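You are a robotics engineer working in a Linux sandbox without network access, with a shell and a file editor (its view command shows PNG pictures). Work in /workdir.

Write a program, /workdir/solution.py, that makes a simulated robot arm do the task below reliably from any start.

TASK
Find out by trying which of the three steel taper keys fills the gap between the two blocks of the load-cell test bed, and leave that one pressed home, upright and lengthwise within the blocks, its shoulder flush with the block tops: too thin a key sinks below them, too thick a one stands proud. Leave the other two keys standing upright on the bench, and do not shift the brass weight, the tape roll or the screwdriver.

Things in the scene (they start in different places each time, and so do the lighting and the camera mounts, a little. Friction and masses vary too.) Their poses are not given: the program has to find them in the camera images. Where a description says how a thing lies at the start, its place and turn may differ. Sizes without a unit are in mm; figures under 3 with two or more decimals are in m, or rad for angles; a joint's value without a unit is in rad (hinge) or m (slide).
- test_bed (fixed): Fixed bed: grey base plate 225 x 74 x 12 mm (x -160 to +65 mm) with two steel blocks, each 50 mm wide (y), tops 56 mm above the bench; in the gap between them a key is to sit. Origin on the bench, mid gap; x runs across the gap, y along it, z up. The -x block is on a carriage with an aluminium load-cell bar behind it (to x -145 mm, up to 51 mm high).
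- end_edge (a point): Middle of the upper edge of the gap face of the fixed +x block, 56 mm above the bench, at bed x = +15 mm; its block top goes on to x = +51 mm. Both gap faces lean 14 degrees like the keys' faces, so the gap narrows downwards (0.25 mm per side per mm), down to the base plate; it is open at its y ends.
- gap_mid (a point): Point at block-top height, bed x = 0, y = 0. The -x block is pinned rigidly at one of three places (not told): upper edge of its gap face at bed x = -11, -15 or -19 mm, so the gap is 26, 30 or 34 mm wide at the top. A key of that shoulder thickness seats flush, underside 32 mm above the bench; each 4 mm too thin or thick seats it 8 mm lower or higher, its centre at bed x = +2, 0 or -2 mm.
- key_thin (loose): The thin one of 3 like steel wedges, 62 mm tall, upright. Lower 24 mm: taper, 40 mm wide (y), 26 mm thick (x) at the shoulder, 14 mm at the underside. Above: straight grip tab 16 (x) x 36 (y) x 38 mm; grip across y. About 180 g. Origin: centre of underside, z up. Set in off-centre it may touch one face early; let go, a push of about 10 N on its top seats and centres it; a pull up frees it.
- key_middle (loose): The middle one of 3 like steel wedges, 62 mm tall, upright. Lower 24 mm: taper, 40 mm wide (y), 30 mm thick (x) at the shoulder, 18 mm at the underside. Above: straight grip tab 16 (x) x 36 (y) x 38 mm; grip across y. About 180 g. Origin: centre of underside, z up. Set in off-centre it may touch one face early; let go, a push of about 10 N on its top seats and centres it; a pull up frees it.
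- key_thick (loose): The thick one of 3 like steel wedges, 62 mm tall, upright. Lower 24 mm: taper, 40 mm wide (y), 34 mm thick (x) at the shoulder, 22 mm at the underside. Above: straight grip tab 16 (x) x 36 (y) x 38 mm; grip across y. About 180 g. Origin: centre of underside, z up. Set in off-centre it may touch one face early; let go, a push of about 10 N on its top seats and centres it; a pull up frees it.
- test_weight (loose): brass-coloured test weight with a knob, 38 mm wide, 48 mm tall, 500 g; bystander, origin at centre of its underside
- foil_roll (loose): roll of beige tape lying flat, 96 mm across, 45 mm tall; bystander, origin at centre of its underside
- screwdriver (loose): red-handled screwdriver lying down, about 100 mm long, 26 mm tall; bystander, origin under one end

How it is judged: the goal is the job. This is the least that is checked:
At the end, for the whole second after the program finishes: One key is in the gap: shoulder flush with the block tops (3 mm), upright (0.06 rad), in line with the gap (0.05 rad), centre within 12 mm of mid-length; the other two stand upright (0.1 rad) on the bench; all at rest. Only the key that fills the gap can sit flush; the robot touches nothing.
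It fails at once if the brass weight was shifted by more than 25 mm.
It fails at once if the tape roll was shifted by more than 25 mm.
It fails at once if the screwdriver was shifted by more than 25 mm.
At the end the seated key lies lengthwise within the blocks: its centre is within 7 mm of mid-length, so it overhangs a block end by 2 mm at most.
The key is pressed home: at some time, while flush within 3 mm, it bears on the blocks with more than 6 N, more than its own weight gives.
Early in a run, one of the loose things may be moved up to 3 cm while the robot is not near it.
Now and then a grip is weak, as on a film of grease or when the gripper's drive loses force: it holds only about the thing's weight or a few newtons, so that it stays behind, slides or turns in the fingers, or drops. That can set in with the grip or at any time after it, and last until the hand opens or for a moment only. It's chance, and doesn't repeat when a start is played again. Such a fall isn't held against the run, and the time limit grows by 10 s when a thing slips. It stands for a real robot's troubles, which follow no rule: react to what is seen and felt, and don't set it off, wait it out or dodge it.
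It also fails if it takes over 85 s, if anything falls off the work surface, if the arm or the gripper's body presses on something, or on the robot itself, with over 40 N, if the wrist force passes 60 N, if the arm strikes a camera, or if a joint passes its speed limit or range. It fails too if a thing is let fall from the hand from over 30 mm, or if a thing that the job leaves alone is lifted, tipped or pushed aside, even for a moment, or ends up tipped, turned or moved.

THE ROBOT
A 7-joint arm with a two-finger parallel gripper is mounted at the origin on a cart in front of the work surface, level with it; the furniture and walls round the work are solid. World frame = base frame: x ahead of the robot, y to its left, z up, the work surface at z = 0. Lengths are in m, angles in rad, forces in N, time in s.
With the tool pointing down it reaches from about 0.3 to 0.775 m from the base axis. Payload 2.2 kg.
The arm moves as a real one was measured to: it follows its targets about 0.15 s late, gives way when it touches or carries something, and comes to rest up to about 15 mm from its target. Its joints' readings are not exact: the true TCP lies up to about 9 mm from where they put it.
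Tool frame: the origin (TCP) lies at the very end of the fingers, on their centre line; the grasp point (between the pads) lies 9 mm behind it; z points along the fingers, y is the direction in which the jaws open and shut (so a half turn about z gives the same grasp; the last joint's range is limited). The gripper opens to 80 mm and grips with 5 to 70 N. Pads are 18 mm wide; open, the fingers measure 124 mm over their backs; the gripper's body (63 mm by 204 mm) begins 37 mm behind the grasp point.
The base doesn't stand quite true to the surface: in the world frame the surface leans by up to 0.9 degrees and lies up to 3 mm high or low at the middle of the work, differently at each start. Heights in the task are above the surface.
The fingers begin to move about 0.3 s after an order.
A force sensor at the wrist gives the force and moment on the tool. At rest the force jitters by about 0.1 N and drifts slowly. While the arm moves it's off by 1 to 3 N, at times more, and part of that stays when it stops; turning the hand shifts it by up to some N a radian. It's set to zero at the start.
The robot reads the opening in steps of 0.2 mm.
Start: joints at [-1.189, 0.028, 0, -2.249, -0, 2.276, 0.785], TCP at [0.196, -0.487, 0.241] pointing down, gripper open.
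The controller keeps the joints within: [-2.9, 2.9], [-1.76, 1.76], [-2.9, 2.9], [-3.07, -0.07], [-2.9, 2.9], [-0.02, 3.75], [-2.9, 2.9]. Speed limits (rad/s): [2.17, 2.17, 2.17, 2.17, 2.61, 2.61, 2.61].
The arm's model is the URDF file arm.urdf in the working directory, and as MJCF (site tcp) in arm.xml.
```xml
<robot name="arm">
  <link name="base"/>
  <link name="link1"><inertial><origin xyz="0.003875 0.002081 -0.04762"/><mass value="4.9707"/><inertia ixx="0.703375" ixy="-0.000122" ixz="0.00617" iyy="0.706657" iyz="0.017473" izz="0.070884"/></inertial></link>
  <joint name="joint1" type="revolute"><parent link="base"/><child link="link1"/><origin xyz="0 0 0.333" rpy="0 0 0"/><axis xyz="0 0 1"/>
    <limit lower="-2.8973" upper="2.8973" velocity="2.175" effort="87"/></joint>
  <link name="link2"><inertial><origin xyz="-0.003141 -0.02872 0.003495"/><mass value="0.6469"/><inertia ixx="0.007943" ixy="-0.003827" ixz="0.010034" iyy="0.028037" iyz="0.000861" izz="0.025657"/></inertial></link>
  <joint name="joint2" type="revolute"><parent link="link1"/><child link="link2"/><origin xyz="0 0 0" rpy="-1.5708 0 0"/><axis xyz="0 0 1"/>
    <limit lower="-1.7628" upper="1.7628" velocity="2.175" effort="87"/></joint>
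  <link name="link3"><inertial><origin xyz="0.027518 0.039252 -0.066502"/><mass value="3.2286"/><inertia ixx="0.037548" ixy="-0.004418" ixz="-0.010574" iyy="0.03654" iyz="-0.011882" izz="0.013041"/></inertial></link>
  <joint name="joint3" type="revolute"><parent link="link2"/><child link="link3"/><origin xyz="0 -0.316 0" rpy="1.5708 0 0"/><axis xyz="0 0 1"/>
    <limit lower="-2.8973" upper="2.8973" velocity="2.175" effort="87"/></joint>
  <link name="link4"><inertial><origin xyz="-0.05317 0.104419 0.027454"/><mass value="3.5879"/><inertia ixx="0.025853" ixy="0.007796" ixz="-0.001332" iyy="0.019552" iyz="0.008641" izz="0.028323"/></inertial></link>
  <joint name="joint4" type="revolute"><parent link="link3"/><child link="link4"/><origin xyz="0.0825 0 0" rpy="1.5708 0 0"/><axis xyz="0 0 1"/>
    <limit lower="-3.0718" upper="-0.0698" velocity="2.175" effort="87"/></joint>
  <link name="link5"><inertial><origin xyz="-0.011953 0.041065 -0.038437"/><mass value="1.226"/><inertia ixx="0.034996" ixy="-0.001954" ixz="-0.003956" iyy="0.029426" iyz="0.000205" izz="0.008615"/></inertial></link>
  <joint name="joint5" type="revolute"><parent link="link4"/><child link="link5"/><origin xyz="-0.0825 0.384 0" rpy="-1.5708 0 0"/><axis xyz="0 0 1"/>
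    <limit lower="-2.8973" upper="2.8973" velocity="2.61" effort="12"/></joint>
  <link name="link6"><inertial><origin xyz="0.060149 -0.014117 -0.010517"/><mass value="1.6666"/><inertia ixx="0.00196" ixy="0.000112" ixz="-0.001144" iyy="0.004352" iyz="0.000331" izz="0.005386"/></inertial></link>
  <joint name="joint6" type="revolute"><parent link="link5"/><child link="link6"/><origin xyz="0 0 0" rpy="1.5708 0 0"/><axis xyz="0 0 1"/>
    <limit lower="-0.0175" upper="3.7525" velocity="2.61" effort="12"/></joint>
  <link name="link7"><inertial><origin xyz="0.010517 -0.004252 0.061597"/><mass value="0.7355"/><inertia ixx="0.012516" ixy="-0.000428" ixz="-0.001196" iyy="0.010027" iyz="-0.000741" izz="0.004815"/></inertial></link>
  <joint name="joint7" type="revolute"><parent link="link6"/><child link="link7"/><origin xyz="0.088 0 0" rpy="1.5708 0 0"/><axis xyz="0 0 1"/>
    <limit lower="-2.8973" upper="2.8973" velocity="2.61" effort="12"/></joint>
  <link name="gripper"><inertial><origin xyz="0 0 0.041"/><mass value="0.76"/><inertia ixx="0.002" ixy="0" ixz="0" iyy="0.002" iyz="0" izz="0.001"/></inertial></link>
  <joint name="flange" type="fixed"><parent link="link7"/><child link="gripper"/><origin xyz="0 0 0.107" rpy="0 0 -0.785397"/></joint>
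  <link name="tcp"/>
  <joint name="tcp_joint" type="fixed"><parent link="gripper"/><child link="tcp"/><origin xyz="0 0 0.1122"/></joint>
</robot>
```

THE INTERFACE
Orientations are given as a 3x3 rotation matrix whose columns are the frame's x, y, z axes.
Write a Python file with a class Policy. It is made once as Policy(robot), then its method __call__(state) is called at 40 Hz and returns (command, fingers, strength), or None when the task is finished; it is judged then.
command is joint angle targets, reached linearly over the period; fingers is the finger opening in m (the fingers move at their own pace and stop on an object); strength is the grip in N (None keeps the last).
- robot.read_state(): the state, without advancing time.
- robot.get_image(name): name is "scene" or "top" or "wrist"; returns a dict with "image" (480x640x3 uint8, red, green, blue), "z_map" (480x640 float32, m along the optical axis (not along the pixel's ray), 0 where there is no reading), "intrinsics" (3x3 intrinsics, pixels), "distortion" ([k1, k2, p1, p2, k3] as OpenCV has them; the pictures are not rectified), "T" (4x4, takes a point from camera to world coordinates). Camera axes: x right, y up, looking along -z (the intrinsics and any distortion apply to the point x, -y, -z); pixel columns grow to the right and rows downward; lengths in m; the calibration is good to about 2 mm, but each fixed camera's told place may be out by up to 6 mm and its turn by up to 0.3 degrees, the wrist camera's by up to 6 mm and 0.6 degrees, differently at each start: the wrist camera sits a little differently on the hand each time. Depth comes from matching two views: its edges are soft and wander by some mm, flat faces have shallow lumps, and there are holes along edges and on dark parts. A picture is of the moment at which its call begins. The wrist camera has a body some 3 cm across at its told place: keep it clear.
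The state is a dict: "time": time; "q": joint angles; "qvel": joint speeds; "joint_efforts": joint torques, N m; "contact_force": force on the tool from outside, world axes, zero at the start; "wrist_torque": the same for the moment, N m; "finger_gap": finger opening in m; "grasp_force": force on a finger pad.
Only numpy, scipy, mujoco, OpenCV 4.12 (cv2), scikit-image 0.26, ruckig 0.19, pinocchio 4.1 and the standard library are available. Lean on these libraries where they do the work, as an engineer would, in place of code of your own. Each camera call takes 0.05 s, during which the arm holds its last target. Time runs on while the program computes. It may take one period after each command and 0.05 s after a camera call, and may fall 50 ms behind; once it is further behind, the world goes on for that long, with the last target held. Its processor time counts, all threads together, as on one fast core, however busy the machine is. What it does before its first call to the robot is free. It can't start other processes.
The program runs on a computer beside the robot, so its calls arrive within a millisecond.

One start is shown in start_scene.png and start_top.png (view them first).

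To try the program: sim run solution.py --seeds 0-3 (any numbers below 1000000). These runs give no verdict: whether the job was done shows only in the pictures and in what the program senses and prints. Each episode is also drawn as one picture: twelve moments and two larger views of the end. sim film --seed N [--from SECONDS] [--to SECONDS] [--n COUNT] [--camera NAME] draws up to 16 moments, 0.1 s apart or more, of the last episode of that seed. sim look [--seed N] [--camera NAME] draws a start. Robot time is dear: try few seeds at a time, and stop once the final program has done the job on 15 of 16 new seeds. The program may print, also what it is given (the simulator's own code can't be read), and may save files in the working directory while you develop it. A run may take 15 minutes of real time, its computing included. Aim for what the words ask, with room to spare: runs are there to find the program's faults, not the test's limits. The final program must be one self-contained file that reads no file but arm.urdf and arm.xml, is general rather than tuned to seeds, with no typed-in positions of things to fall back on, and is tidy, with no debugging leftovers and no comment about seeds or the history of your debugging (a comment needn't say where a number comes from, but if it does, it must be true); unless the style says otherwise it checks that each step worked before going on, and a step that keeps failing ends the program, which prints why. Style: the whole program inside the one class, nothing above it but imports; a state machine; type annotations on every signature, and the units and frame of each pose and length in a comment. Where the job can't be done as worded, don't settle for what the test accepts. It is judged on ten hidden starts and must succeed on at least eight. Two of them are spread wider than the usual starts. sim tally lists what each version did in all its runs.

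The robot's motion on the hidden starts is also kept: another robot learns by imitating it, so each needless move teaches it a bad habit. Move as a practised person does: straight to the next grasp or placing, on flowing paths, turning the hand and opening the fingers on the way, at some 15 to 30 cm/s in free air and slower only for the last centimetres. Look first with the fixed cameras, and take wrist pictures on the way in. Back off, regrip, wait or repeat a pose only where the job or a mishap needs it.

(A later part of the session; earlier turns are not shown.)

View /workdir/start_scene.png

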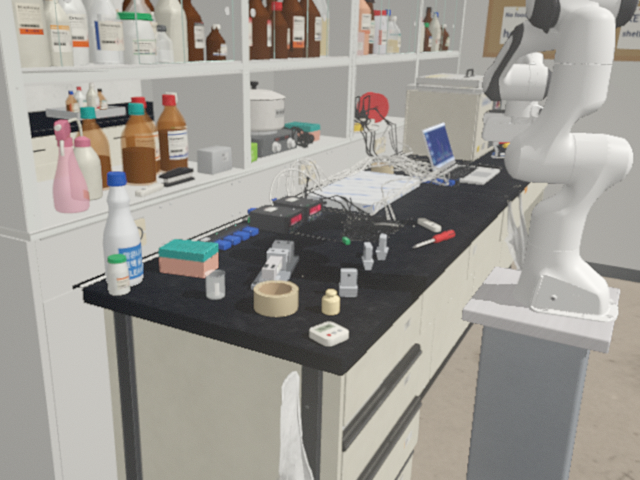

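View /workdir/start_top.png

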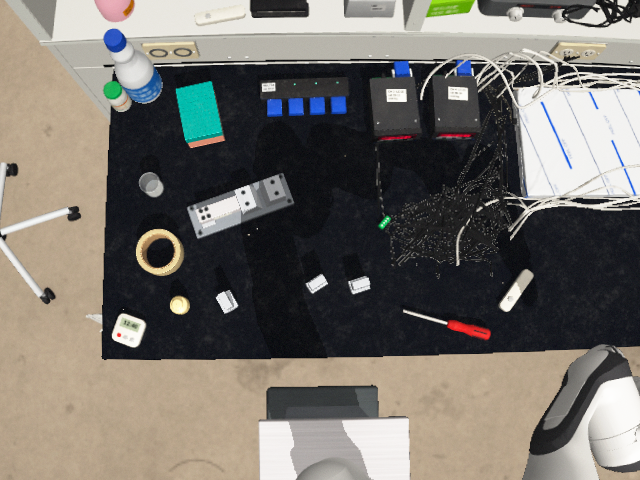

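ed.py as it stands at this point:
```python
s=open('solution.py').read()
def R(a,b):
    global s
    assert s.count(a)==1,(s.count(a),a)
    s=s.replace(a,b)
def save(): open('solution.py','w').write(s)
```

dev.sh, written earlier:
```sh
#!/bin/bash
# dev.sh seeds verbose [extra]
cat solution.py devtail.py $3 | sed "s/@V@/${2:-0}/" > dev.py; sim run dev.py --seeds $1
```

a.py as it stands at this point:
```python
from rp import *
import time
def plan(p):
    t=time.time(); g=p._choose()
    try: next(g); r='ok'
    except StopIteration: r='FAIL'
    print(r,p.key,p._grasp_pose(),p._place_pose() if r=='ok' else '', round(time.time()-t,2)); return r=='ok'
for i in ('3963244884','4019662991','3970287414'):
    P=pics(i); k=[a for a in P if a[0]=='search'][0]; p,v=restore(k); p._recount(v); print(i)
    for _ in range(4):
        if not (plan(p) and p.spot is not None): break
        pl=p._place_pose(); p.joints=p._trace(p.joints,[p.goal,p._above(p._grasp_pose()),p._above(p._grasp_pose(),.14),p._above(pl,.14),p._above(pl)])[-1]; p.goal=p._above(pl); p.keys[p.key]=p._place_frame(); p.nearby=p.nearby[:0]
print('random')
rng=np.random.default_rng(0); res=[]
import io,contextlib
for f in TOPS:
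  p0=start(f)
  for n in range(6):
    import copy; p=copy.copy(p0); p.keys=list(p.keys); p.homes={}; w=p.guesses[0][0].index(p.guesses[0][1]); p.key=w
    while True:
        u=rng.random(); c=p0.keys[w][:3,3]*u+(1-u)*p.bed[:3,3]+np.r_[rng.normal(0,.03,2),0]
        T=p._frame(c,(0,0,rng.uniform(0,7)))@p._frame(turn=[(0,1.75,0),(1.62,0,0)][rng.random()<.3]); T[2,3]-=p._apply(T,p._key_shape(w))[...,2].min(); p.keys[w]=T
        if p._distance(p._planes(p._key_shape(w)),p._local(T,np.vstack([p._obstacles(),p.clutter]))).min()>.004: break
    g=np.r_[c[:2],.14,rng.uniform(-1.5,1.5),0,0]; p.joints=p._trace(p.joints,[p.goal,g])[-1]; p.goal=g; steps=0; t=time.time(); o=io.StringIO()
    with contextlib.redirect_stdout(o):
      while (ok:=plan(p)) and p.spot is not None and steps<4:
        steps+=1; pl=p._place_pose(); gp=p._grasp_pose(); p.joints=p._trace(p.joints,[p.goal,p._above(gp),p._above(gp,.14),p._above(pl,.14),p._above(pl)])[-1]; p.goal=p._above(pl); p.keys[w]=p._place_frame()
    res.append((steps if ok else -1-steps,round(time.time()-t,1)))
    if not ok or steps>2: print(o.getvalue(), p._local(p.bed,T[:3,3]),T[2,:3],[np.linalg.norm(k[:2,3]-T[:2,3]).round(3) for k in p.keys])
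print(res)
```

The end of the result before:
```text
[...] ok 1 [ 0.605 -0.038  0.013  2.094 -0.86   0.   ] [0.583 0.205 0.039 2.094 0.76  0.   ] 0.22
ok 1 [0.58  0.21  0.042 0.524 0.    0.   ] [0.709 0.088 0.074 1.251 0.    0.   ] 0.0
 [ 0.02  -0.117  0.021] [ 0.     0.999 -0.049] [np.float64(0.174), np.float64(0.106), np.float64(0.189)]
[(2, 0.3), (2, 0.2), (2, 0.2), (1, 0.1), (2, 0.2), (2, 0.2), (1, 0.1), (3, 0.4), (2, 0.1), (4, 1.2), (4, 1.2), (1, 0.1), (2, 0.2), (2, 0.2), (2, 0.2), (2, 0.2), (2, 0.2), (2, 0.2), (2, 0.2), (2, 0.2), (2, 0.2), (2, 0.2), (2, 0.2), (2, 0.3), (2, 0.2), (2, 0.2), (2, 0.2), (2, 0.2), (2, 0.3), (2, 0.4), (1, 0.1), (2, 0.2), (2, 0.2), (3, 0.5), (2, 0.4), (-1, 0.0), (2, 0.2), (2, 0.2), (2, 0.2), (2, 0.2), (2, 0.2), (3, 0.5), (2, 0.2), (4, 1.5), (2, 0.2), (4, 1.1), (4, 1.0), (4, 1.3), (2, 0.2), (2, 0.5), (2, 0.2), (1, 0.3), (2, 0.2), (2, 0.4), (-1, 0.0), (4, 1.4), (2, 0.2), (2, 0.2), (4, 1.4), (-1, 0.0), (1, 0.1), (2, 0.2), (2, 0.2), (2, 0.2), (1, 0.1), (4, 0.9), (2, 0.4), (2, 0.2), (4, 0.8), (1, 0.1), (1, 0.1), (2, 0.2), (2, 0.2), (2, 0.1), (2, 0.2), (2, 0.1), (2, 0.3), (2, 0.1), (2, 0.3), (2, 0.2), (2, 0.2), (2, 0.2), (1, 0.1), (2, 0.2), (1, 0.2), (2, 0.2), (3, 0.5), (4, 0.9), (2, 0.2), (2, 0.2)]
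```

```bash
cd /workdir; python - <<'E'
t=open('a.py').read()
t=t.replace("    res.append(","""    if steps>=3 and p.spot is not None:
      ob=p._obstacles(); fr=p.keys[p.key]
      for q in range(4):
       for lean in np.arange(-6,7)*.19:
        p.grasp=p._grasp_frame(q,lean); tt=fr@p.grasp; tilt=np.arccos(-tt[2,2])
        if tilt<.95 and abs(tt[2,1])<.6 and abs(lean)>.9:
          pose=p._grasp_pose(); T2=p._tool(pose); tr=p._trace(p.joints,[p.goal,p._above(pose),pose])
          print('DBG',q,round(lean,2),p.goal,pose,p._has_room(T2,.026,ob),round(p._room(T2,.046,ob),3),round(p._room(T2,.046,p.clutter),3),tr is not None and (tr[-1],p._find_spot(tr[-1],pose,ob)))
      print('DBG')
    res.append(""")
open('c.py','w').write(t)
E
OMP_NUM_THREADS=1 timeout 600 python c.py | grep DBG | head -40
```

```text
DBG 0 -1.14 [ 0.576 -0.033  0.105  2.094 -0.04   0.   ] [ 0.585 -0.049  0.008 -1.047  0.61   0.   ] True 0.014 0.015 (array([-0.214,  0.839,  0.   , -1.637,  0.482,  1.99 ,  1.309]), False)
DBG 0 -0.95 [ 0.576 -0.033  0.105  2.094 -0.04   0.   ] [ 0.585 -0.048  0.009 -1.047  0.8    0.   ] False 0.016 0.007 (array([-0.259,  0.946,  0.   , -1.472,  0.544,  1.76 ,  1.284]), False)
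DBG 2 0.95 [ 0.576 -0.033  0.105  2.094 -0.04   0.   ] [ 0.585 -0.048  0.009  2.094 -0.8    0.   ] False 0.016 0.007 (array([-0.26 ,  0.946,  0.001, -1.473,  0.544,  1.76 , -1.857]), True)
DBG 2 1.14 [ 0.576 -0.033  0.105  2.094 -0.04   0.   ] [ 0.585 -0.049  0.008  2.094 -0.61   0.   ] True 0.014 0.015 (array([-0.215,  0.839,  0.001, -1.637,  0.482,  1.99 , -1.832]), False)
DBG
DBG 1 0.95 [ 0.585 -0.068  0.105  2.094 -0.1    0.   ] [ 0.585 -0.069  0.012  2.094 -0.67   0.   ] False 0.016 0.006 (array([-0.261,  0.877,  0.001, -1.563,  0.481,  1.892, -1.853]), True)
DBG 1 1.14 [ 0.585 -0.068  0.105  2.094 -0.1    0.   ] [ 0.586 -0.07   0.011  2.094 -0.48   0.   ] True 0.016 0.012 (array([-0.216,  0.783,  0.001, -1.719,  0.412,  2.125, -1.81 ]), False)
DBG 3 -1.14 [ 0.585 -0.068  0.105  2.094 -0.1    0.   ] [ 0.586 -0.07   0.011 -1.047  0.48  -0.   ] True 0.016 0.012 (array([-0.214,  0.783, -0.001, -1.719,  0.414,  2.124,  1.331]), False)
DBG 3 -0.95 [ 0.585 -0.068  0.105  2.094 -0.1    0.   ] [ 0.585 -0.069  0.012 -1.047  0.67  -0.   ] False 0.016 0.006 (array([-0.26 ,  0.877,  0.   , -1.563,  0.482,  1.892,  1.289]), False)
DBG
DBG 0 -1.14 [ 0.426  0.237  0.105  2.094 -0.04   0.   ] [ 0.435  0.221  0.008 -1.047  0.61   0.   ] True 0.013 0.02 (array([ 0.321,  0.55 ,  0.001, -2.221,  0.947,  2.379,  1.324]), False)
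DBG 0 -0.95 [ 0.426  0.237  0.105  2.094 -0.04   0.   ] [ 0.435  0.222  0.009 -1.047  0.8    0.   ] False -0.004 0.02 (array([ 0.247,  0.608,  0.001, -2.155,  1.004,  2.184,  1.235]), False)
DBG 2 0.95 [ 0.426  0.237  0.105  2.094 -0.04   0.   ] [ 0.435  0.222  0.009  2.094 -0.8    0.   ] False -0.004 0.02 (array([ 0.246,  0.608,  0.002, -2.155,  1.003,  2.184, -1.906]), True)
DBG 2 1.14 [ 0.426  0.237  0.105  2.094 -0.04   0.   ] [ 0.435  0.221  0.008  2.094 -0.61   0.   ] True 0.013 0.02 (array([ 0.321,  0.55 ,  0.002, -2.222,  0.947,  2.379, -1.817]), False)
DBG
DBG 0 -1.14 [ 0.596  0.287  0.105 -1.047  0.04   0.   ] [ 0.605  0.271  0.008 -1.047  0.61   0.   ] True 0.016 0.02 (array([ 0.281,  0.912,  0.003, -1.526,  0.718,  2.139,  1.626]), False)
DBG 0 -0.95 [ 0.596  0.287  0.105 -1.047  0.04   0.   ] [ 0.605  0.272  0.009 -1.047  0.8    0.   ] False 0.01 0.02 (array([ 0.23 ,  0.981,  0.003, -1.434,  0.837,  1.966,  1.547]), False)
DBG 2 0.95 [ 0.596  0.287  0.105 -1.047  0.04   0.   ] [ 0.605  0.272  0.009  2.094 -0.8    0.   ] True 0.01 0.02 (array([ 0.229,  0.981,  0.004, -1.434,  0.836,  1.966, -1.594]), True)
DBG 2 1.14 [ 0.596  0.287  0.105 -1.047  0.04   0.   ] [ 0.605  0.271  0.008  2.094 -0.61   0.   ] True 0.02 0.02 (array([ 0.28 ,  0.912,  0.005, -1.526,  0.716,  2.139, -1.515]), False)
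DBG
DBG 1 0.95 [ 0.385 -0.049  0.105  1.047  0.09   0.   ] [ 0.385 -0.049  0.012  1.047 -0.67   0.   ] True 0.02 0.02 (array([-0.287,  0.367, -0.001, -2.592,  1.571,  2.493, -2.058]), True)
DBG 1 1.14 [ 0.385 -0.049  0.105  1.047  0.09   0.   ] [ 0.384 -0.05   0.011  1.047 -0.48   0.   ] True 0.02 0.02 (array([-0.171,  0.346, -0.   , -2.597,  1.529,  2.693, -1.916]), False)
DBG 3 -1.14 [ 0.385 -0.049  0.105  1.047  0.09   0.   ] [ 0.384 -0.05   0.011 -2.094  0.48   0.   ] True 0.02 0.02 (array([-0.171,  0.346,  0.001, -2.597,  1.528,  2.693,  1.226]), False)
DBG 3 -0.95 [ 0.385 -0.049  0.105  1.047  0.09   0.   ] [ 0.385 -0.049  0.012 -2.094  0.67   0.   ] True 0.02 0.019 (array([-0.287,  0.367, -0.001, -2.592,  1.571,  2.493,  1.083]), False)
DBG
DBG 0 -1.14 [ 0.456  0.247  0.105  2.094 -0.04   0.   ] [ 0.465  0.231  0.008 -1.047  0.61   0.   ] True 0.009 0.02 (array([ 0.315,  0.603,  0.001, -2.118,  0.902,  2.347,  1.38 ]), False)
DBG 0 -0.95 [ 0.456  0.247  0.105  2.094 -0.04   0.   ] [ 0.465  0.232  0.009 -1.047  0.8    0.   ] False -0.007 0.02 (array([ 0.246,  0.661,  0.001, -2.049,  0.973,  2.155,  1.289]), False)
DBG 2 0.95 [ 0.456  0.247  0.105  2.094 -0.04   0.   ] [ 0.465  0.232  0.009  2.094 -0.8    0.   ] False -0.007 0.02 (array([ 0.245,  0.661,  0.002, -2.049,  0.973,  2.155, -1.852]), True)
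DBG 2 1.14 [ 0.456  0.247  0.105  2.094 -0.04   0.   ] [ 0.465  0.231  0.008  2.094 -0.61   0.   ] True 0.009 0.02 (array([ 0.314,  0.603,  0.002, -2.118,  0.902,  2.347, -1.761]), False)
DBG
DBG 1 0.95 [ 0.505 -0.079  0.105  1.047  0.09   0.   ] [ 0.505 -0.079  0.012  1.047 -0.67   0.   ] False 0.02 0.012 (array([-0.285,  0.538,  0.004, -2.253,  1.358,  2.479, -1.785]), True)
DBG 1 1.14 [ 0.505 -0.079  0.105  1.047  0.09   0.   ] [ 0.504 -0.08   0.011  1.047 -0.48   0.   ] True 0.02 0.019 (array([-0.208,  0.518,  0.004, -2.273,  1.201,  2.654, -1.587]), False)
DBG 3 -1.14 [ 0.505 -0.079  0.105  1.047  0.09   0.   ] [ 0.504 -0.08   0.011 -2.094  0.48   0.   ] True 0.02 0.019 (array([-0.205,  0.518,  0.001, -2.273,  1.202,  2.653,  1.554]), False)
DBG 3 -0.95 [ 0.505 -0.079  0.105  1.047  0.09   0.   ] [ 0.505 -0.079  0.012 -2.094  0.67   0.   ] False 0.02 0.012 (array([-0.284,  0.538,  0.002, -2.253,  1.359,  2.478,  1.356]), False)
DBG
DBG 1 0.95 [ 0.495 -0.069  0.105  1.047  0.09   0.   ] [ 0.495 -0.069  0.012  1.047 -0.67   0.   ] False 0.02 0.014 (array([-0.268,  0.519,  0.003, -2.29 ,  1.395,  2.488, -1.811]), True)
DBG 1 1.14 [ 0.495 -0.069  0.105  1.047  0.09   0.   ] [ 0.494 -0.07   0.011  1.047 -0.48   0.   ] True 0.02 0.02 (array([-0.188,  0.5  ,  0.004, -2.307,  1.244,  2.666, -1.614]), False)
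DBG 3 -1.14 [ 0.495 -0.069  0.105  1.047  0.09   0.   ] [ 0.494 -0.07   0.011 -2.094  0.48   0.   ] True 0.02 0.02 (array([-0.185,  0.5  ,  0.001, -2.307,  1.246,  2.665,  1.527]), False)
DBG 3 -0.95 [ 0.495 -0.069  0.105  1.047  0.09   0.   ] [ 0.495 -0.069  0.012 -2.094  0.67   0.   ] False 0.02 0.014 (array([-0.267,  0.519,  0.002, -2.29 ,  1.396,  2.487,  1.33 ]), False)
DBG
```

```bash
cd /workdir; python - <<'E'
from ed import *
R("        traced = 0\n","        refusals: Counter = Counter()  # per yaw of the hand, paths that the arm could not follow\n")
R('''            tool = self.bench @ self.spot @ tightest
            if self._has_room(tool, 0.058, obstacles) and self._has_room(self._tool(pose), 0.058, obstacles):
''','''            tool, yaw = self.bench @ self.spot @ tightest, round(pose[3], 1)
            if refusals[yaw] < 3 and all(self._has_room(hand, 0.058, obstacles) for hand in (tool, self._tool(pose))):
''')
R('''                traced += 1
                if traced > 25:
                    break
''','''                refusals[yaw] += 1
''')
save()
E
OMP_NUM_THREADS=1 timeout 600 python a.py | tail -1; ./dev.sh 9-12 0 inj.py | cut -c1-170
```

```text
[(2, 0.2), (2, 0.2), (2, 0.2), (1, 0.1), (2, 0.2), (2, 0.2), (1, 0.1), (2, 0.3), (2, 0.1), (2, 0.3), (2, 0.3), (1, 0.1), (2, 0.2), (2, 0.2), (2, 0.2), (2, 0.2), (2, 0.2), (2, 0.2), (2, 0.2), (2, 0.2), (2, 0.2), (2, 0.2), (2, 0.2), (2, 0.2), (2, 0.2), (2, 0.2), (2, 0.2), (2, 0.2), (2, 0.2), (2, 0.3), (1, 0.1), (2, 0.2), (2, 0.2), (2, 0.4), (2, 0.3), (-1, 0.0), (2, 0.2), (2, 0.2), (2, 0.2), (2, 0.2), (2, 0.2), (2, 0.4), (2, 0.2), (2, 0.4), (2, 0.2), (2, 0.2), (2, 0.3), (2, 0.3), (2, 0.2), (1, 0.1), (2, 0.2), (1, 0.2), (2, 0.1), (2, 0.3), (-1, 0.0), (2, 0.4), (2, 0.2), (2, 0.2), (2, 0.3), (-1, 0.0), (1, 0.1), (2, 0.2), (2, 0.2), (2, 0.2), (1, 0.1), (2, 0.3), (1, 0.1), (2, 0.2), (2, 0.4), (1, 0.1), (1, 0.1), (2, 0.2), (2, 0.1), (2, 0.1), (2, 0.2), (2, 0.1), (2, 0.3), (2, 0.1), (2, 0.2), (2, 0.2), (2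, 0.2), (2, 0.2), (1, 0.1), (2, 0.2), (1, 0.1), (2, 0.2), (2, 0.3), (2, 0.2), (2, 0.2), (2, 0.2)]
seed 9: ran (11.82 s, 0.67 s of it while the program computed)
  peaks (forces smoothed over 0.04 s; joint_speed as a share of its limit): {'wrist_N': 13.31, 'joint_speed': 0.46}
  printed:
    id 1799219416786693012
    0.53 -> choose pose [ 195.6 -487.1  239.2] [-1.189  0.004  0.   ] err [-0.  0. -0. -0.  0.  0.] F [-0.2 -0.1 -0.1] gap 80.5 gf 0.0
      guess ((2, 0, 1), 1) mount [ 0.3  3.  -2. ]
    0.55 -> reach pose [ 195.6 -487.1  239.2] [-1.189  0.004  0.   ] err [-0.  0. -0. -0.  0.  0.] F [ 0.  0. -0.] gap 80.5 gf 0.0
    3.42 -> grip pose [484.2 -86.9  49.2] [-1.834 -0.019  0.008] err [-0.2  0.8  1.2  1.8  0.5  0.3] F [-0.2 -0.4 -0.7] gap 58.0 gf 0.0
    3.75 -> carry pose [483.9 -87.5  48.9] [-1.835 -0.019  0.007] err [-0.4  0.2  1.   0.9  0.1 -0.2] F [-1.  -0.5 -0.5] gap 35.8 gf 40.0
    DROP order at 4.050790106678875
    4.15 -> search pose [486.3 -88.7  72.7] [-1.836 -0.022  0.009] err [  2.   -1.  -69.9  -0.3  -3.    1.8] F [-0.   0.  -0.5] gap 29.6 gf 0.0
       recount True [([513.0, 211.0, -0.0], [-0.01, -0.02, 1.0]), ([446.0, -10.0, 4.0], [-0.01, -0.02, 1.0]), ([489.0, -90.0, 6.0], [-0.02, -0.01, 1.0])]
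    4.80 -> choose pose [485.9 -90.2 141.6] [-1.838 -0.007  0.   ] err [-0.4 -1.1  1.6 -2.2 -7.   0.2] F [-0.3 -0.8 -0.1] gap 38.8 gf 0.0
      guess ((2, 0, 1), 1) mount [ 0.3  3.  -2. ]
    5.09 -> reach pose [485.8 -90.1 141.4] [-1.841 -0.005 -0.   ] err [-0.5 -0.9  1.4 -4.9 -5.2 -0.4] F [-0.2 -0.6 -0.1] gap 67.3 gf 0.0
    6.14 -> grip pose [486.7 -87.   48.6] [-1.822 -0.018  0.006] err [ 0.3  1.6  0.6 10.5  2.  -1. ] F [ 0.3 -0.6 -0.6] gap 58.0 gf 0.0
    6.47 -> carry pose [486.3 -87.8  48.1] [-1.824 -0.018  0.005] err [-0.1  0.8  0.1  8.6  1.6 -2. ] F [-0.1 -0.3  0.5] gap 35.8 gf 40.0
    7.89 -> lower pose [640.5   8.7 128.6] [-1.451 -0.025  0.001] err [-33.  -21.2  -0.5 -89.1  -2.3   1.4] F [-0.1  0.7 -4.1] gap 35.8 gf 40.0
       9.22 held 1.00 [ -0.6  -0.  -42.2] [   6.   -0. 3142.] 40.0 seat 0.4
    9.22 -> release pose [675.   29.7  79.4] [-1.369 -0.021  0.002] err [ 0.3  0.5 12.   2.   1.4  0.5] F [-5.4 -0.3 12.7] gap 35.8 gf 40.0
    9.62 -> inspect pose [675.1  29.7  79.8] [-1.369 -0.021  0.003] err [  0.1   0.  -59.7   0.4   0.    0.5] F [-0.4 -0.   0.1] gap 42.0 gf 0.0
       SEAT [-0.3 -1.5 -0.1] [-2. -0. -1.] True
    Key pressed home; its shoulder is -0.1 mm from the block tops.
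    10.52 -> done pose [675.7  29.2 139.5] [-1.372 -0.022  0.003] err [ 0.8 -0.5  0.  -2.7 -1.4  1. ] F [ 0.  -0.4 -0. ] gap 58.0 gf 0.0
seed 10: ran (30.66 s, 0.56 s of it while the program computed)
  peaks (forces smoothed over 0.04 s; joint_speed as a share of its limit): {'wrist_N': 13.61, 'joint_speed': 0.7}
  printed:
    id 1799219416844223768
    0.44 -> choose pose [ 195.6 -487.1  239.2] [-1.189  0.004  0.   ] err [-0. -0.  0. -0. -0. -0.] F [-0.   0.  -0.1] gap 80.5 gf 0.0
      guess ((2, 0, 1), 2) mount [-3.4 -3.   2.6]
    0.47 -> reach pose [ 195.6 -487.1  239.2] [-1.189  0.004  0.   ] err [-0. -0.  0. -0. -0.  0.] F [ 0.  -0.  -0.1] gap 80.5 gf 0.0
    4.27 -> grip pose [346.6 256.   52.3] [-0.947  0.009  0.016] err [-0.5  0.5  1.2 -2.4  2.1  0.4] F [-0.2  0.2 -0.3] gap 58.0 gf 0.0
    4.59 -> carry pose [346.6 255.6  52. ] [-0.948  0.009  0.015] err [-0.5  0.1  0.9 -3.1  1.9 -0.4] F [ 1.   0.3 -1.2] gap 35.8 gf 40.0
    DROP order at 5.364343746332178
       5.77 held 1.00 [ -0.2  -0.  -42.8] [   2.    0. 3142.] 0.0 
    5.84 -> search pose [445.  146.8 133.2] [-1.325  0.008  0.019] err [-60.7  65.1  -0.3 236.6   8.4  -1.2] F [ 1.7 -2.  -0. ] gap 43.2 gf 0.0
       recount True [([511.0, 144.0, 29.0], [-0.01, 1.0, 0.01]), ([471.0, 18.0, 7.0], [0.01, -0.0, 1.0]), ([438.0, 95.0, 7.0], [0.0, -0.02, 1.0])]
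    6.82 -> choose pose [447.1 147.2 139.4] [-1.559 -0.003  0.002] err [ 2.   0.  -0.6  2.9 -3.4  2.2] F [0. 0. 0.] gap 69.9 gf 0.0
      guess ((2, 0, 1), 2) mount [-3.4 -3.   2.6]
    7.01 -> reach pose [447.1 147.2 139.4] [-1.559 -0.003  0.002] err [ 2.   0.  -0.6  2.9 -3.4  2.2] F [ 0.1 -0.1 -0.2] gap 70.1 gf 0.0
    10.43 -> grip pose [534.  174.5  19.3] [0.927 0.045 0.002] err [-0.3  0.5  0.5  1.   0.5 -0.2] F [ 0.8 -1.2 -0.6] gap 26.0 gf 0.0
    10.63 -> carry pose [534.1 173.9  19.2] [0.926 0.045 0.002] err [-0.2 -0.1  0.3  0.1  0.7 -0. ] F [ 0.4 -0.7 -0.6] gap 15.9 gf 40.0
    11.56 -> lower pose [521.3 181.4 140.2] [0.997 0.117 0.01 ] err [   7.5   -5.2    0.2  -50.2 -156.2    9.5] F [ 0.3 -0.1 -1.8] gap 15.7 gf 40.0
       13.16 held 1.00 [  0.   6. -38.] [-1038.  1038.  1309.] 40.0 seat -35.9
    13.16 -> release pose [514.7 187.2  20.9] [1.049 0.273 0.001] err [ 0.9  0.6  6.8  0.7  0.2 -1. ] F [-0.8  0.6  7.2] gap 15.7 gf 40.0
    13.56 -> inspect pose [514.9 187.2  21.1] [1.048 0.272 0.001] err [  0.2   0.  -88.9  -0.2  -0.4  -0.4] F [ 0.7 -0.5  0. ] gap 21.9 gf 0.0
       SEAT [122.  117.9 -12. ] [1335.  988. 1001.] False
    14.33 -> choose pose [516.3 186.1 109.3] [ 1.047  0.279 -0.006] err [ 1.6 -1.1 -0.7 -1.1  5.9 -7.1] F [ 0.6 -0.4  1.1] gap 38.1 gf 0.0
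      guess ((2, 0, 1), 2) mount [-3.4 -3.   2.6]
    14.43 -> reach pose [516.3 186.3 110. ] [ 1.047  0.278 -0.006] err [ 1.6 -0.9  0.  -1.2  5.2 -7.3] F [ 0.7 -0.6 -0.2] gap 38.1 gf 0.0
    16.46 -> grip pose [516.3 188.8  20.7] [1.041 0.615 0.   ] err [-0.8  0.6  0.5 -0.3 -1.3  3.7] F [ 0.6 -0.8 -0.3] gap 38.1 gf 0.0
    16.78 -> carry pose [516.4 188.5  20.6] [1.04  0.615 0.   ] err [-0.7  0.4  0.4 -0.6 -1.   3.5] F [ 0.6 -0.3  0.5] gap 15.7 gf 40.0
    19.61 -> lower pose [483.1 -50.9 140.4] [ 1.52  -0.661  0.001] err [  3.1  25.3   0.4 -50.  152.1  -0.5] F [-0.2 -1.4 -2.8] gap 15.7 gf 40.0
       21.01 held 1.00 [  0.    3.5 -39.3] [-648.  648. 1472.] 40.0 seat -31.7
    21.01 -> release pose [481.6 -76.5  42.9] [ 1.569 -0.816 -0.002] err [ 1.5 -0.2  6.9  0.8 -3.2 -4.9] F [-0.7 -0.9  7.6] gap 15.7 gf 40.0
    21.41 -> inspect pose [481.7 -76.5  43.1] [ 1.57  -0.816 -0.002] err [  0.1  -0.1 -66.9   0.4   0.1  -0.6] F [ 0.8 -0.4 -0.2] gap 21.9 gf 0.0
       SEAT [-102.1   70.6  -31.9] [   0.   -0. 1793.] False
    22.11 -> choose pose [482.9 -75.8 109.1] [ 1.568 -0.82  -0.006] err [ 1.4  0.7 -0.9 -1.2 -3.6 -4.8] F [ 0.5 -0.6  0.7] gap 38.1 gf 0.0
      guess ((2, 0, 1), 2) mount [-3.4 -3.   2.6]
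    22.13 -> reach pose [483.  -75.9 109.7] [ 1.569 -0.819 -0.007] err [ 1.4  0.5 -0.3 -0.4 -2.9 -5.5] F [ 0.8 -0.9 -0. ] gap 38.1 gf 0.0
    24.91 -> grip pose [484.  -78.8  49.8] [ 0.006 -0.007 -0.005] err [-1.  -1.1  1.5  5.8 -2.7 -6.7] F [-0.1 -0.6 -0.4] gap 58.0 gf 0.0
    25.23 -> carry pose [484.  -78.9  49.8] [-0.001 -0.007 -0.002] err [-1.  -1.2  1.5 -2.1 -3.1 -3.8] F [ 0.2 -0.2  0.1] gap 35.8 gf 40.0
    26.71 -> lower pose [564.6  -9.8 130.3] [ 1.109 -0.009  0.005] err [ -13.9  -13.9   -1.5 -223.3    1.3    5.7] F [ 2.1 -1.2 -1.9] gap 35.8 gf 40.0
       28.06 held 1.00 [  0.6   0.  -43.3] [   19.     0. -3142.] 40.0 seat 0.2
    28.06 -> release pose [579.5   3.5  81.9] [ 1.332 -0.005 -0.004] err [ 1.   0.3 12.8  5.  -1.6 -2.1] F [-3.1 -0.2 13.2] gap 35.8 gf 40.0
    28.46 -> inspect pose [579.6   3.6  82.2] [ 1.333 -0.005 -0.004] err [  0.1   0.  -59.7   0.8  -0.1  -0.6] F [ 1.  -0.2  0.2] gap 42.0 gf 0.0
       SEAT [-1.4 -0.1  0.1] [-4.  9. -8.] True
    Key pressed home; its shoulder is +0.1 mm from the block tops.
    29.36 -> done pose [579.7   3.7 141.8] [ 1.334 -0.006 -0.004] err [ 0.3  0.2 -0.1  1.3 -0.6 -0.7] F [ 0.8 -0.8  0.1] gap 58.0 gf 0.0
seed 11: ran (24.89 s, 0.64 s of it while the program computed)
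  peaks (forces smoothed over 0.04 s; joint_speed as a share of its limit): {'wrist_N': 12.9, 'joint_speed': 0.72}
  printed:
    id 1799219416762706293
    0.47 -> choose pose [ 195.6 -487.1  239.2] [-1.189  0.004  0.   ] err [ 0. -0.  0.  0. -0. -0.] F [-0.   0.  -0.1] gap 80.5 gf 0.0
      guess ((2, 1, 0), 0) mount [-4.8  1.9  1.6]
    0.50 -> reach pose [ 195.6 -487.1  239.2] [-1.189  0.004  0.   ] err [-0. -0.  0.  0. -0. -0.] F [ 0.2 -0.1 -0.1] gap 80.5 gf 0.0
    3.95 -> grip pose [479.4  23.4  45.4] [ 1.32   0.007 -0.033] err [-0.3  0.2  1.1  2.9  0.1 -0.2] F [ 0.6  1.2 -0.1] gap 54.1 gf 0.0
    4.25 -> carry pose [479.1  23.3  44.9] [ 1.32   0.008 -0.032] err [-0.5  0.1  0.6  2.7  0.4  0.7] F [ 0.5  1.1 -0.8] gap 35.8 gf 40.0
    DROP order at 5.148831353135178
    5.58 -> search pose [627.8  75.2 131.8] [ 1.259  0.005 -0.037] err [-79.3 -21.9   0.5  20.6  -3.   -0.9] F [0.1 0.1 0.1] gap 43.2 gf 0.0
       recount True [([551.0, 40.0, 2.0], [-0.04, -0.01, 1.0]), ([382.0, 267.0, -8.0], [0.02, -0.03, 1.0]), ([581.0, 102.0, 23.0], [0.03, -1.0, -0.09])]
    6.53 -> choose pose [630.1  76.  140.8] [1.235 0.001 0.003] err [ 1.7  0.5  0.8 -3.5  1.1  2.6] F [0.2 0.9 0.1] gap 69.9 gf 0.0
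      guess ((2, 1, 0), 0) mount [-4.8  1.9  1.6]
    6.69 -> reach pose [629.6  76.  140.4] [1.235 0.002 0.004] err [ 1.3  0.4  0.4 -3.5  1.6  3.5] F [ 0.4  1.  -0.1] gap 70.1 gf 0.0
    9.69 -> grip pose [557.4 144.   14.2] [ 2.13   0.498 -0.024] err [-0.4  0.6  0.8 -2.   1.5  4.2] F [-0.1  1.2 -0.7] gap 38.1 gf 0.0
    10.02 -> carry pose [557.4 143.2  13.6] [ 2.131  0.499 -0.023] err [-0.4 -0.2  0.3 -1.3  2.5  5.3] F [-0.   2.   0.1] gap 15.9 gf 39.8
    12.47 -> lower pose [408.7 192.5 139.4] [ 2.136 -0.971 -0.046] err [ 14.   -5.   -0.6   5.5 143.5  -5.2] F [ 1.6 -0.4 -2. ] gap 15.9 gf 39.8
    13.82 -> release pose [395.5 197.9  39.3] [ 2.13  -1.122 -0.039] err [ 0.7  0.4  3.9  2.  -4.4 -2.2] F [-0.9 -0.3  5.3] gap 15.9 gf 39.8
    14.22 -> inspect pose [394.9 197.9  38.5] [ 2.126 -1.123 -0.035] err [  0.1   0.4 -71.5  -1.6  -5.4   2.1] F [0.7 0.  0. ] gap 21.9 gf 0.0
       SEAT [  2.2 306.8 -32. ] [   0.   -0. -724.] False
    14.94 -> search pose [396.7 200.  107.2] [ 2.134 -1.112 -0.05 ] err [  1.9   2.5  -2.8   5.8   5.6 -12.8] F [ 1.  -0.   1.4] gap 38.1 gf 0.0
       recount True [([551.0, 40.0, 5.0], [-0.02, -0.02, 1.0]), ([399.0, 269.0, 0.0], [0.03, -0.02, 1.0]), ([405.0, 196.0, 1.0], [0.02, -0.01, 1.0])]
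    16.67 -> choose pose [398.7 190.6 139.6] [ 2.125 -0.002  0.006] err [-0.7 -0.3 -0.4 -3.1 -2.3  5.5] F [-0.1  0.9 -0. ] gap 70.1 gf 0.0
      guess ((2, 1, 0), 0) mount [-4.8  1.9  1.6]
    16.84 -> reach pose [398.7 190.6 139.6] [ 2.125 -0.002  0.006] err [-0.7 -0.3 -0.4 -3.2 -2.3  5.5] F [0.  0.9 0.2] gap 70.1 gf 0.0
    18.92 -> grip pose [401.7 196.4  43.1] [ 0.521 -0.015 -0.021] err [-0.4  1.   0.5  2.   0.4  0.5] F [0.7 0.5 0.2] gap 58.0 gf 0.0
    19.24 -> carry pose [401.8 195.7  42.8] [ 0.52  -0.014 -0.022] err [-0.3  0.3  0.2  0.8  1.   0.2] F [0.4 0.6 0.6] gap 35.8 gf 40.0
    20.94 -> lower pose [649.1 106.6 130.6] [ 1.144  0.007 -0.029] err [ -38.1   17.3   -0.3 -107.2   -2.4    5.6] F [-0.7  1.3 -1.6] gap 35.8 gf 40.0
       22.29 held 1.00 [  0.5   0.  -42.1] [ 0.  4. -0.] 40.0 seat 0.2
    22.29 -> release pose [686.9  88.3  79.2] [ 1.251  0.008 -0.035] err [-0.6  0.5 12.5 -1.  -2.3  1.7] F [-3.7  0.7 12.6] gap 35.8 gf 40.0
    22.69 -> inspect pose [687.2  88.3  79.6] [ 1.251  0.007 -0.035] err [  0.3   0.  -59.5   0.6  -0.3  -0.8] F [0.4 0.9 0.2] gap 42.0 gf 0.0
       SEAT [ 1.3 -1.2  0.1] [ -0. -14.   2.] True
    Key pressed home; its shoulder is +0.1 mm from the block tops.
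    23.59 -> done pose [688.2  87.7 139.2] [ 1.249  0.009 -0.037] err [ 1.3 -0.6  0.1 -1.8  1.8 -2. ] F [0.6 1.  0.3] gap 58.0 gf 0.0
seed 12: ran (30.92 s, 0.69 s of it while the program computed)
  peaks (forces smoothed over 0.04 s; joint_speed as a share of its limit): {'wrist_N': 17.5, 'joint_speed': 0.7}
  printed:
    id 1799219416802686701
    0.43 -> choose pose [ 195.6 -487.1  239.2] [-1.189  0.004  0.   ] err [-0.  0.  0.  0. -0. -0.] F [-0.   0.1  0.2] gap 80.5 gf 0.0
      guess ((2, 1, 0), 1) mount [ 2.7  0.3 -4.1]
    0.46 -> reach pose [ 195.6 -487.1  239.2] [-1.189  0.004  0.   ] err [-0. -0.  0.  0. -0. -0.] F [-0.   0.1  0.1] gap 80.5 gf 0.0
    4.16 -> grip pose [564.3 105.8  50.6] [ 0.242 -0.02  -0.011] err [-0.8  0.6  0.8  7.2  2.   2.6] F [ 0.  -0.  -0.5] gap 58.0 gf 0.0
    4.48 -> carry pose [564.3 105.3  50.1] [ 0.242 -0.02  -0.011] err [-0.9  0.1  0.3  6.4  2.7  2.1] F [0.2 0.1 0.3] gap 35.8 gf 40.0
    DROP order at 5.362911032878773
    5.78 -> lower pose [645.7 164.4 134.2] [ 1.115 -0.002 -0.03 ] err [ -29.5  -12.2   -0.2 -237.    -6.8   -5. ] F [0.4 1.  0.8] gap 41.8 gf 0.0
    5.81 -> search pose [649.4 166.6 134.3] [ 1.151 -0.001 -0.03 ] err [ -43.   -16.     0.1 -336.1   -8.7   -4. ] F [-0.2  1.4  0.7] gap 43.2 gf 0.0
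       recount True [([408.0, 118.0, 4.0], [-0.02, -0.02, 1.0]), ([558.0, 200.0, 25.0], [-0.98, -0.01, -0.21]), ([429.0, -44.0, 7.0], [0.03, -0.01, 1.0])]
    6.61 -> choose pose [653.  167.9 138.7] [1.486 0.007 0.002] err [ 3.1  1.  -1.3 -1.4  7.3  2.1] F [0.8 0.3 0.1] gap 69.0 gf 0.0
      guess ((2, 1, 0), 1) mount [ 2.7  0.3 -4.1]
    6.80 -> reach pose [653.  167.8 139.3] [1.485 0.006 0.002] err [ 3.1  0.9 -0.7 -2.5  6.3  1.8] F [0.7 0.3 0.4] gap 69.9 gf 0.0
    9.18 -> grip pose [544.9 222.   13.3] [ 2.17   0.064 -0.017] err [-0.6  1.   0.5 -0.7 -0.2  0.4] F [ 0.7  0.1 -0.3] gap 62.1 gf 0.0
    9.50 -> carry pose [544.8 221.8  13. ] [ 2.17   0.064 -0.016] err [-0.7  0.8  0.2 -0.8 -0.2  0.8] F [0.6 0.6 0.8] gap 39.7 gf 40.0
    10.97 -> lower pose [389.  190.2 140. ] [ 1.687  0.053 -0.022] err [ 39.3   8.1  -0.  116.8   1.5   1.2] F [1.6 1.6 0.9] gap 39.7 gf 40.0
    12.57 -> release pose [351.3 182.4   9.3] [ 1.57   0.046 -0.026] err [ 1.5  0.2  2.9  0.3 -1.6 -4.9] F [-1.7 -0.1  8. ] gap 39.7 gf 40.0
    12.97 -> inspect pose [350.6 182.1   8.4] [ 1.571  0.047 -0.025] err [   0.8   -0.1 -101.6    0.8   -0.4   -3.4] F [0.7 0.1 0.1] gap 45.9 gf 0.0
       SEAT [-86.5 310.9 -13.3] [-201. 1739.  178.] False
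    13.80 -> choose pose [351.  182.  109.8] [ 1.569  0.053 -0.022] err [ 1.2 -0.2 -0.2 -0.9  5.7 -0.6] F [ 0.2 -0.4  1.5] gap 62.1 gf 0.0
      guess ((2, 1, 0), 1) mount [ 2.7  0.3 -4.1]
    13.90 -> reach pose [351.  181.9 111.5] [ 1.568  0.052 -0.024] err [ 1.2 -0.3  1.5 -1.6  4.8 -2.4] F [0.2 0.1 0.9] gap 62.1 gf 0.0
    16.30 -> grip pose [353.6 201.9  10.8] [ 1.558  0.611 -0.021] err [ 0.1 -0.1  0.1  0.2  1.2  0.9] F [0.5 0.1 0.1] gap 58.0 gf 0.0
    16.62 -> carry pose [353.6 201.8  10.8] [ 1.558  0.612 -0.021] err [ 0.  -0.1  0.1  0.3  1.4  1.1] F [0.8 0.5 0.3] gap 35.6 gf 39.9
    19.77 -> lower pose [517.4 -20.1 139.7] [ 1.603 -1.003 -0.039] err [-11.9  15.7  -0.3   0.3 115.6  -4. ] F [-0.2 -0.6 -1.7] gap 35.6 gf 39.9
    21.07 -> release pose [530.  -35.6  45.5] [ 1.606 -1.12  -0.037] err [ 0.7  0.2  4.1  5.2 -4.4 -4.3] F [-1.6  0.   7.3] gap 35.6 gf 39.9
    21.48 -> inspect pose [529.5 -35.2  44.4] [ 1.602 -1.121 -0.033] err [  0.2   0.5 -65.6   1.5  -5.5  -0.2] F [1.2 0.5 0.9] gap 41.8 gf 0.0
       22.18 key False 0.00 [ 0. -0.  0.] [0. 0. 0.]
       SEAT [-235.5   92.   -32. ] [ -1.  -0. 211.] False
    22.18 -> search pose [533.  -34.4 107.2] [ 1.604 -1.112 -0.048] err [  3.7   1.3  -2.8   3.8   4.  -14.9] F [0.2 0.6 1.7] gap 58.0 gf 0.0
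       recount True [([408.0, 118.0, 3.0], [-0.02, -0.02, 1.0]), ([536.0, -38.0, 8.0], [-0.02, -0.02, 1.0]), ([436.0, -54.0, 7.0], [0.02, -0.0, 1.0])]
    23.80 -> choose pose [529.1 -39.  139.4] [ 1.597 -0.003  0.006] err [-0.8 -0.1 -0.6 -3.  -2.5  6.1] F [ 0.4  0.  -0. ] gap 70.1 gf 0.0
      guess ((2, 1, 0), 1) mount [ 2.7  0.3 -4.1]
    23.97 -> reach pose [529.1 -39.  139.4] [ 1.597 -0.003  0.006] err [-0.8 -0.1 -0.6 -3.  -2.5  6.1] F [0.5 0.2 0.1] gap 70.1 gf 0.0
    24.99 -> grip pose [532.9 -36.2  51. ] [ 1.595  0.02  -0.021] err [-0.4 -0.1  0.8 -0.2  0.3 -0.3] F [ 0.8  0.3 -0.5] gap 58.0 gf 0.0
    25.32 -> carry pose [532.8 -36.2  50.5] [ 1.595  0.02  -0.02 ] err [-0.5 -0.1  0.4 -0.2  0.2  0.5] F [ 0.5 -0.   0.1] gap 35.8 gf 40.0
    26.94 -> lower pose [662.1 162.6 132.7] [ 1.371  0.015 -0.028] err [-13.6 -12.5  -1.7  18.    2.9  -1.8] F [2.1 1.3 0.3] gap 35.8 gf 40.0
       28.32 held 1.00 [ -1.    0.  -42.7] [ 0. -0. -0.] 40.0 seat -0.1
    28.32 -> release pose [675.9 175.9  83.8] [ 1.359  0.007 -0.026] err [-0.4  0.7 13.1 -2.2 -5.3  1.1] F [-8.6 -3.9 15.7] gap 35.8 gf 40.0
    28.72 -> inspect pose [676.1 176.   84.3] [ 1.359  0.007 -0.026] err [  0.2   0.1 -59.5   0.1  -0.3  -0.6] F [0.4 0.1 0.3] gap 42.0 gf 0.0
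       SEAT [ 0.9 -1.  -0.3] [9. 0. 1.] True
    Key pressed home; its shoulder is -0.3 mm from the block tops.
    29.62 -> done pose [677.4 175.9 143.9] [ 1.357  0.009 -0.028] err [ 1.5 -0.   0.1 -1.6  1.4 -1.9] F [0.6 0.1 0.6] gap 58.0 gf 0.0
seed 9 drawn, picture: /workdir/pics/film_32_9.png
seed 10 drawn, picture: /workdir/pics/film_32_10.png
seed 11 drawn, picture: /workdir/pics/film_32_11.png
seed 12 drawn, picture: /workdir/pics/film_32_12.png
4 run
```

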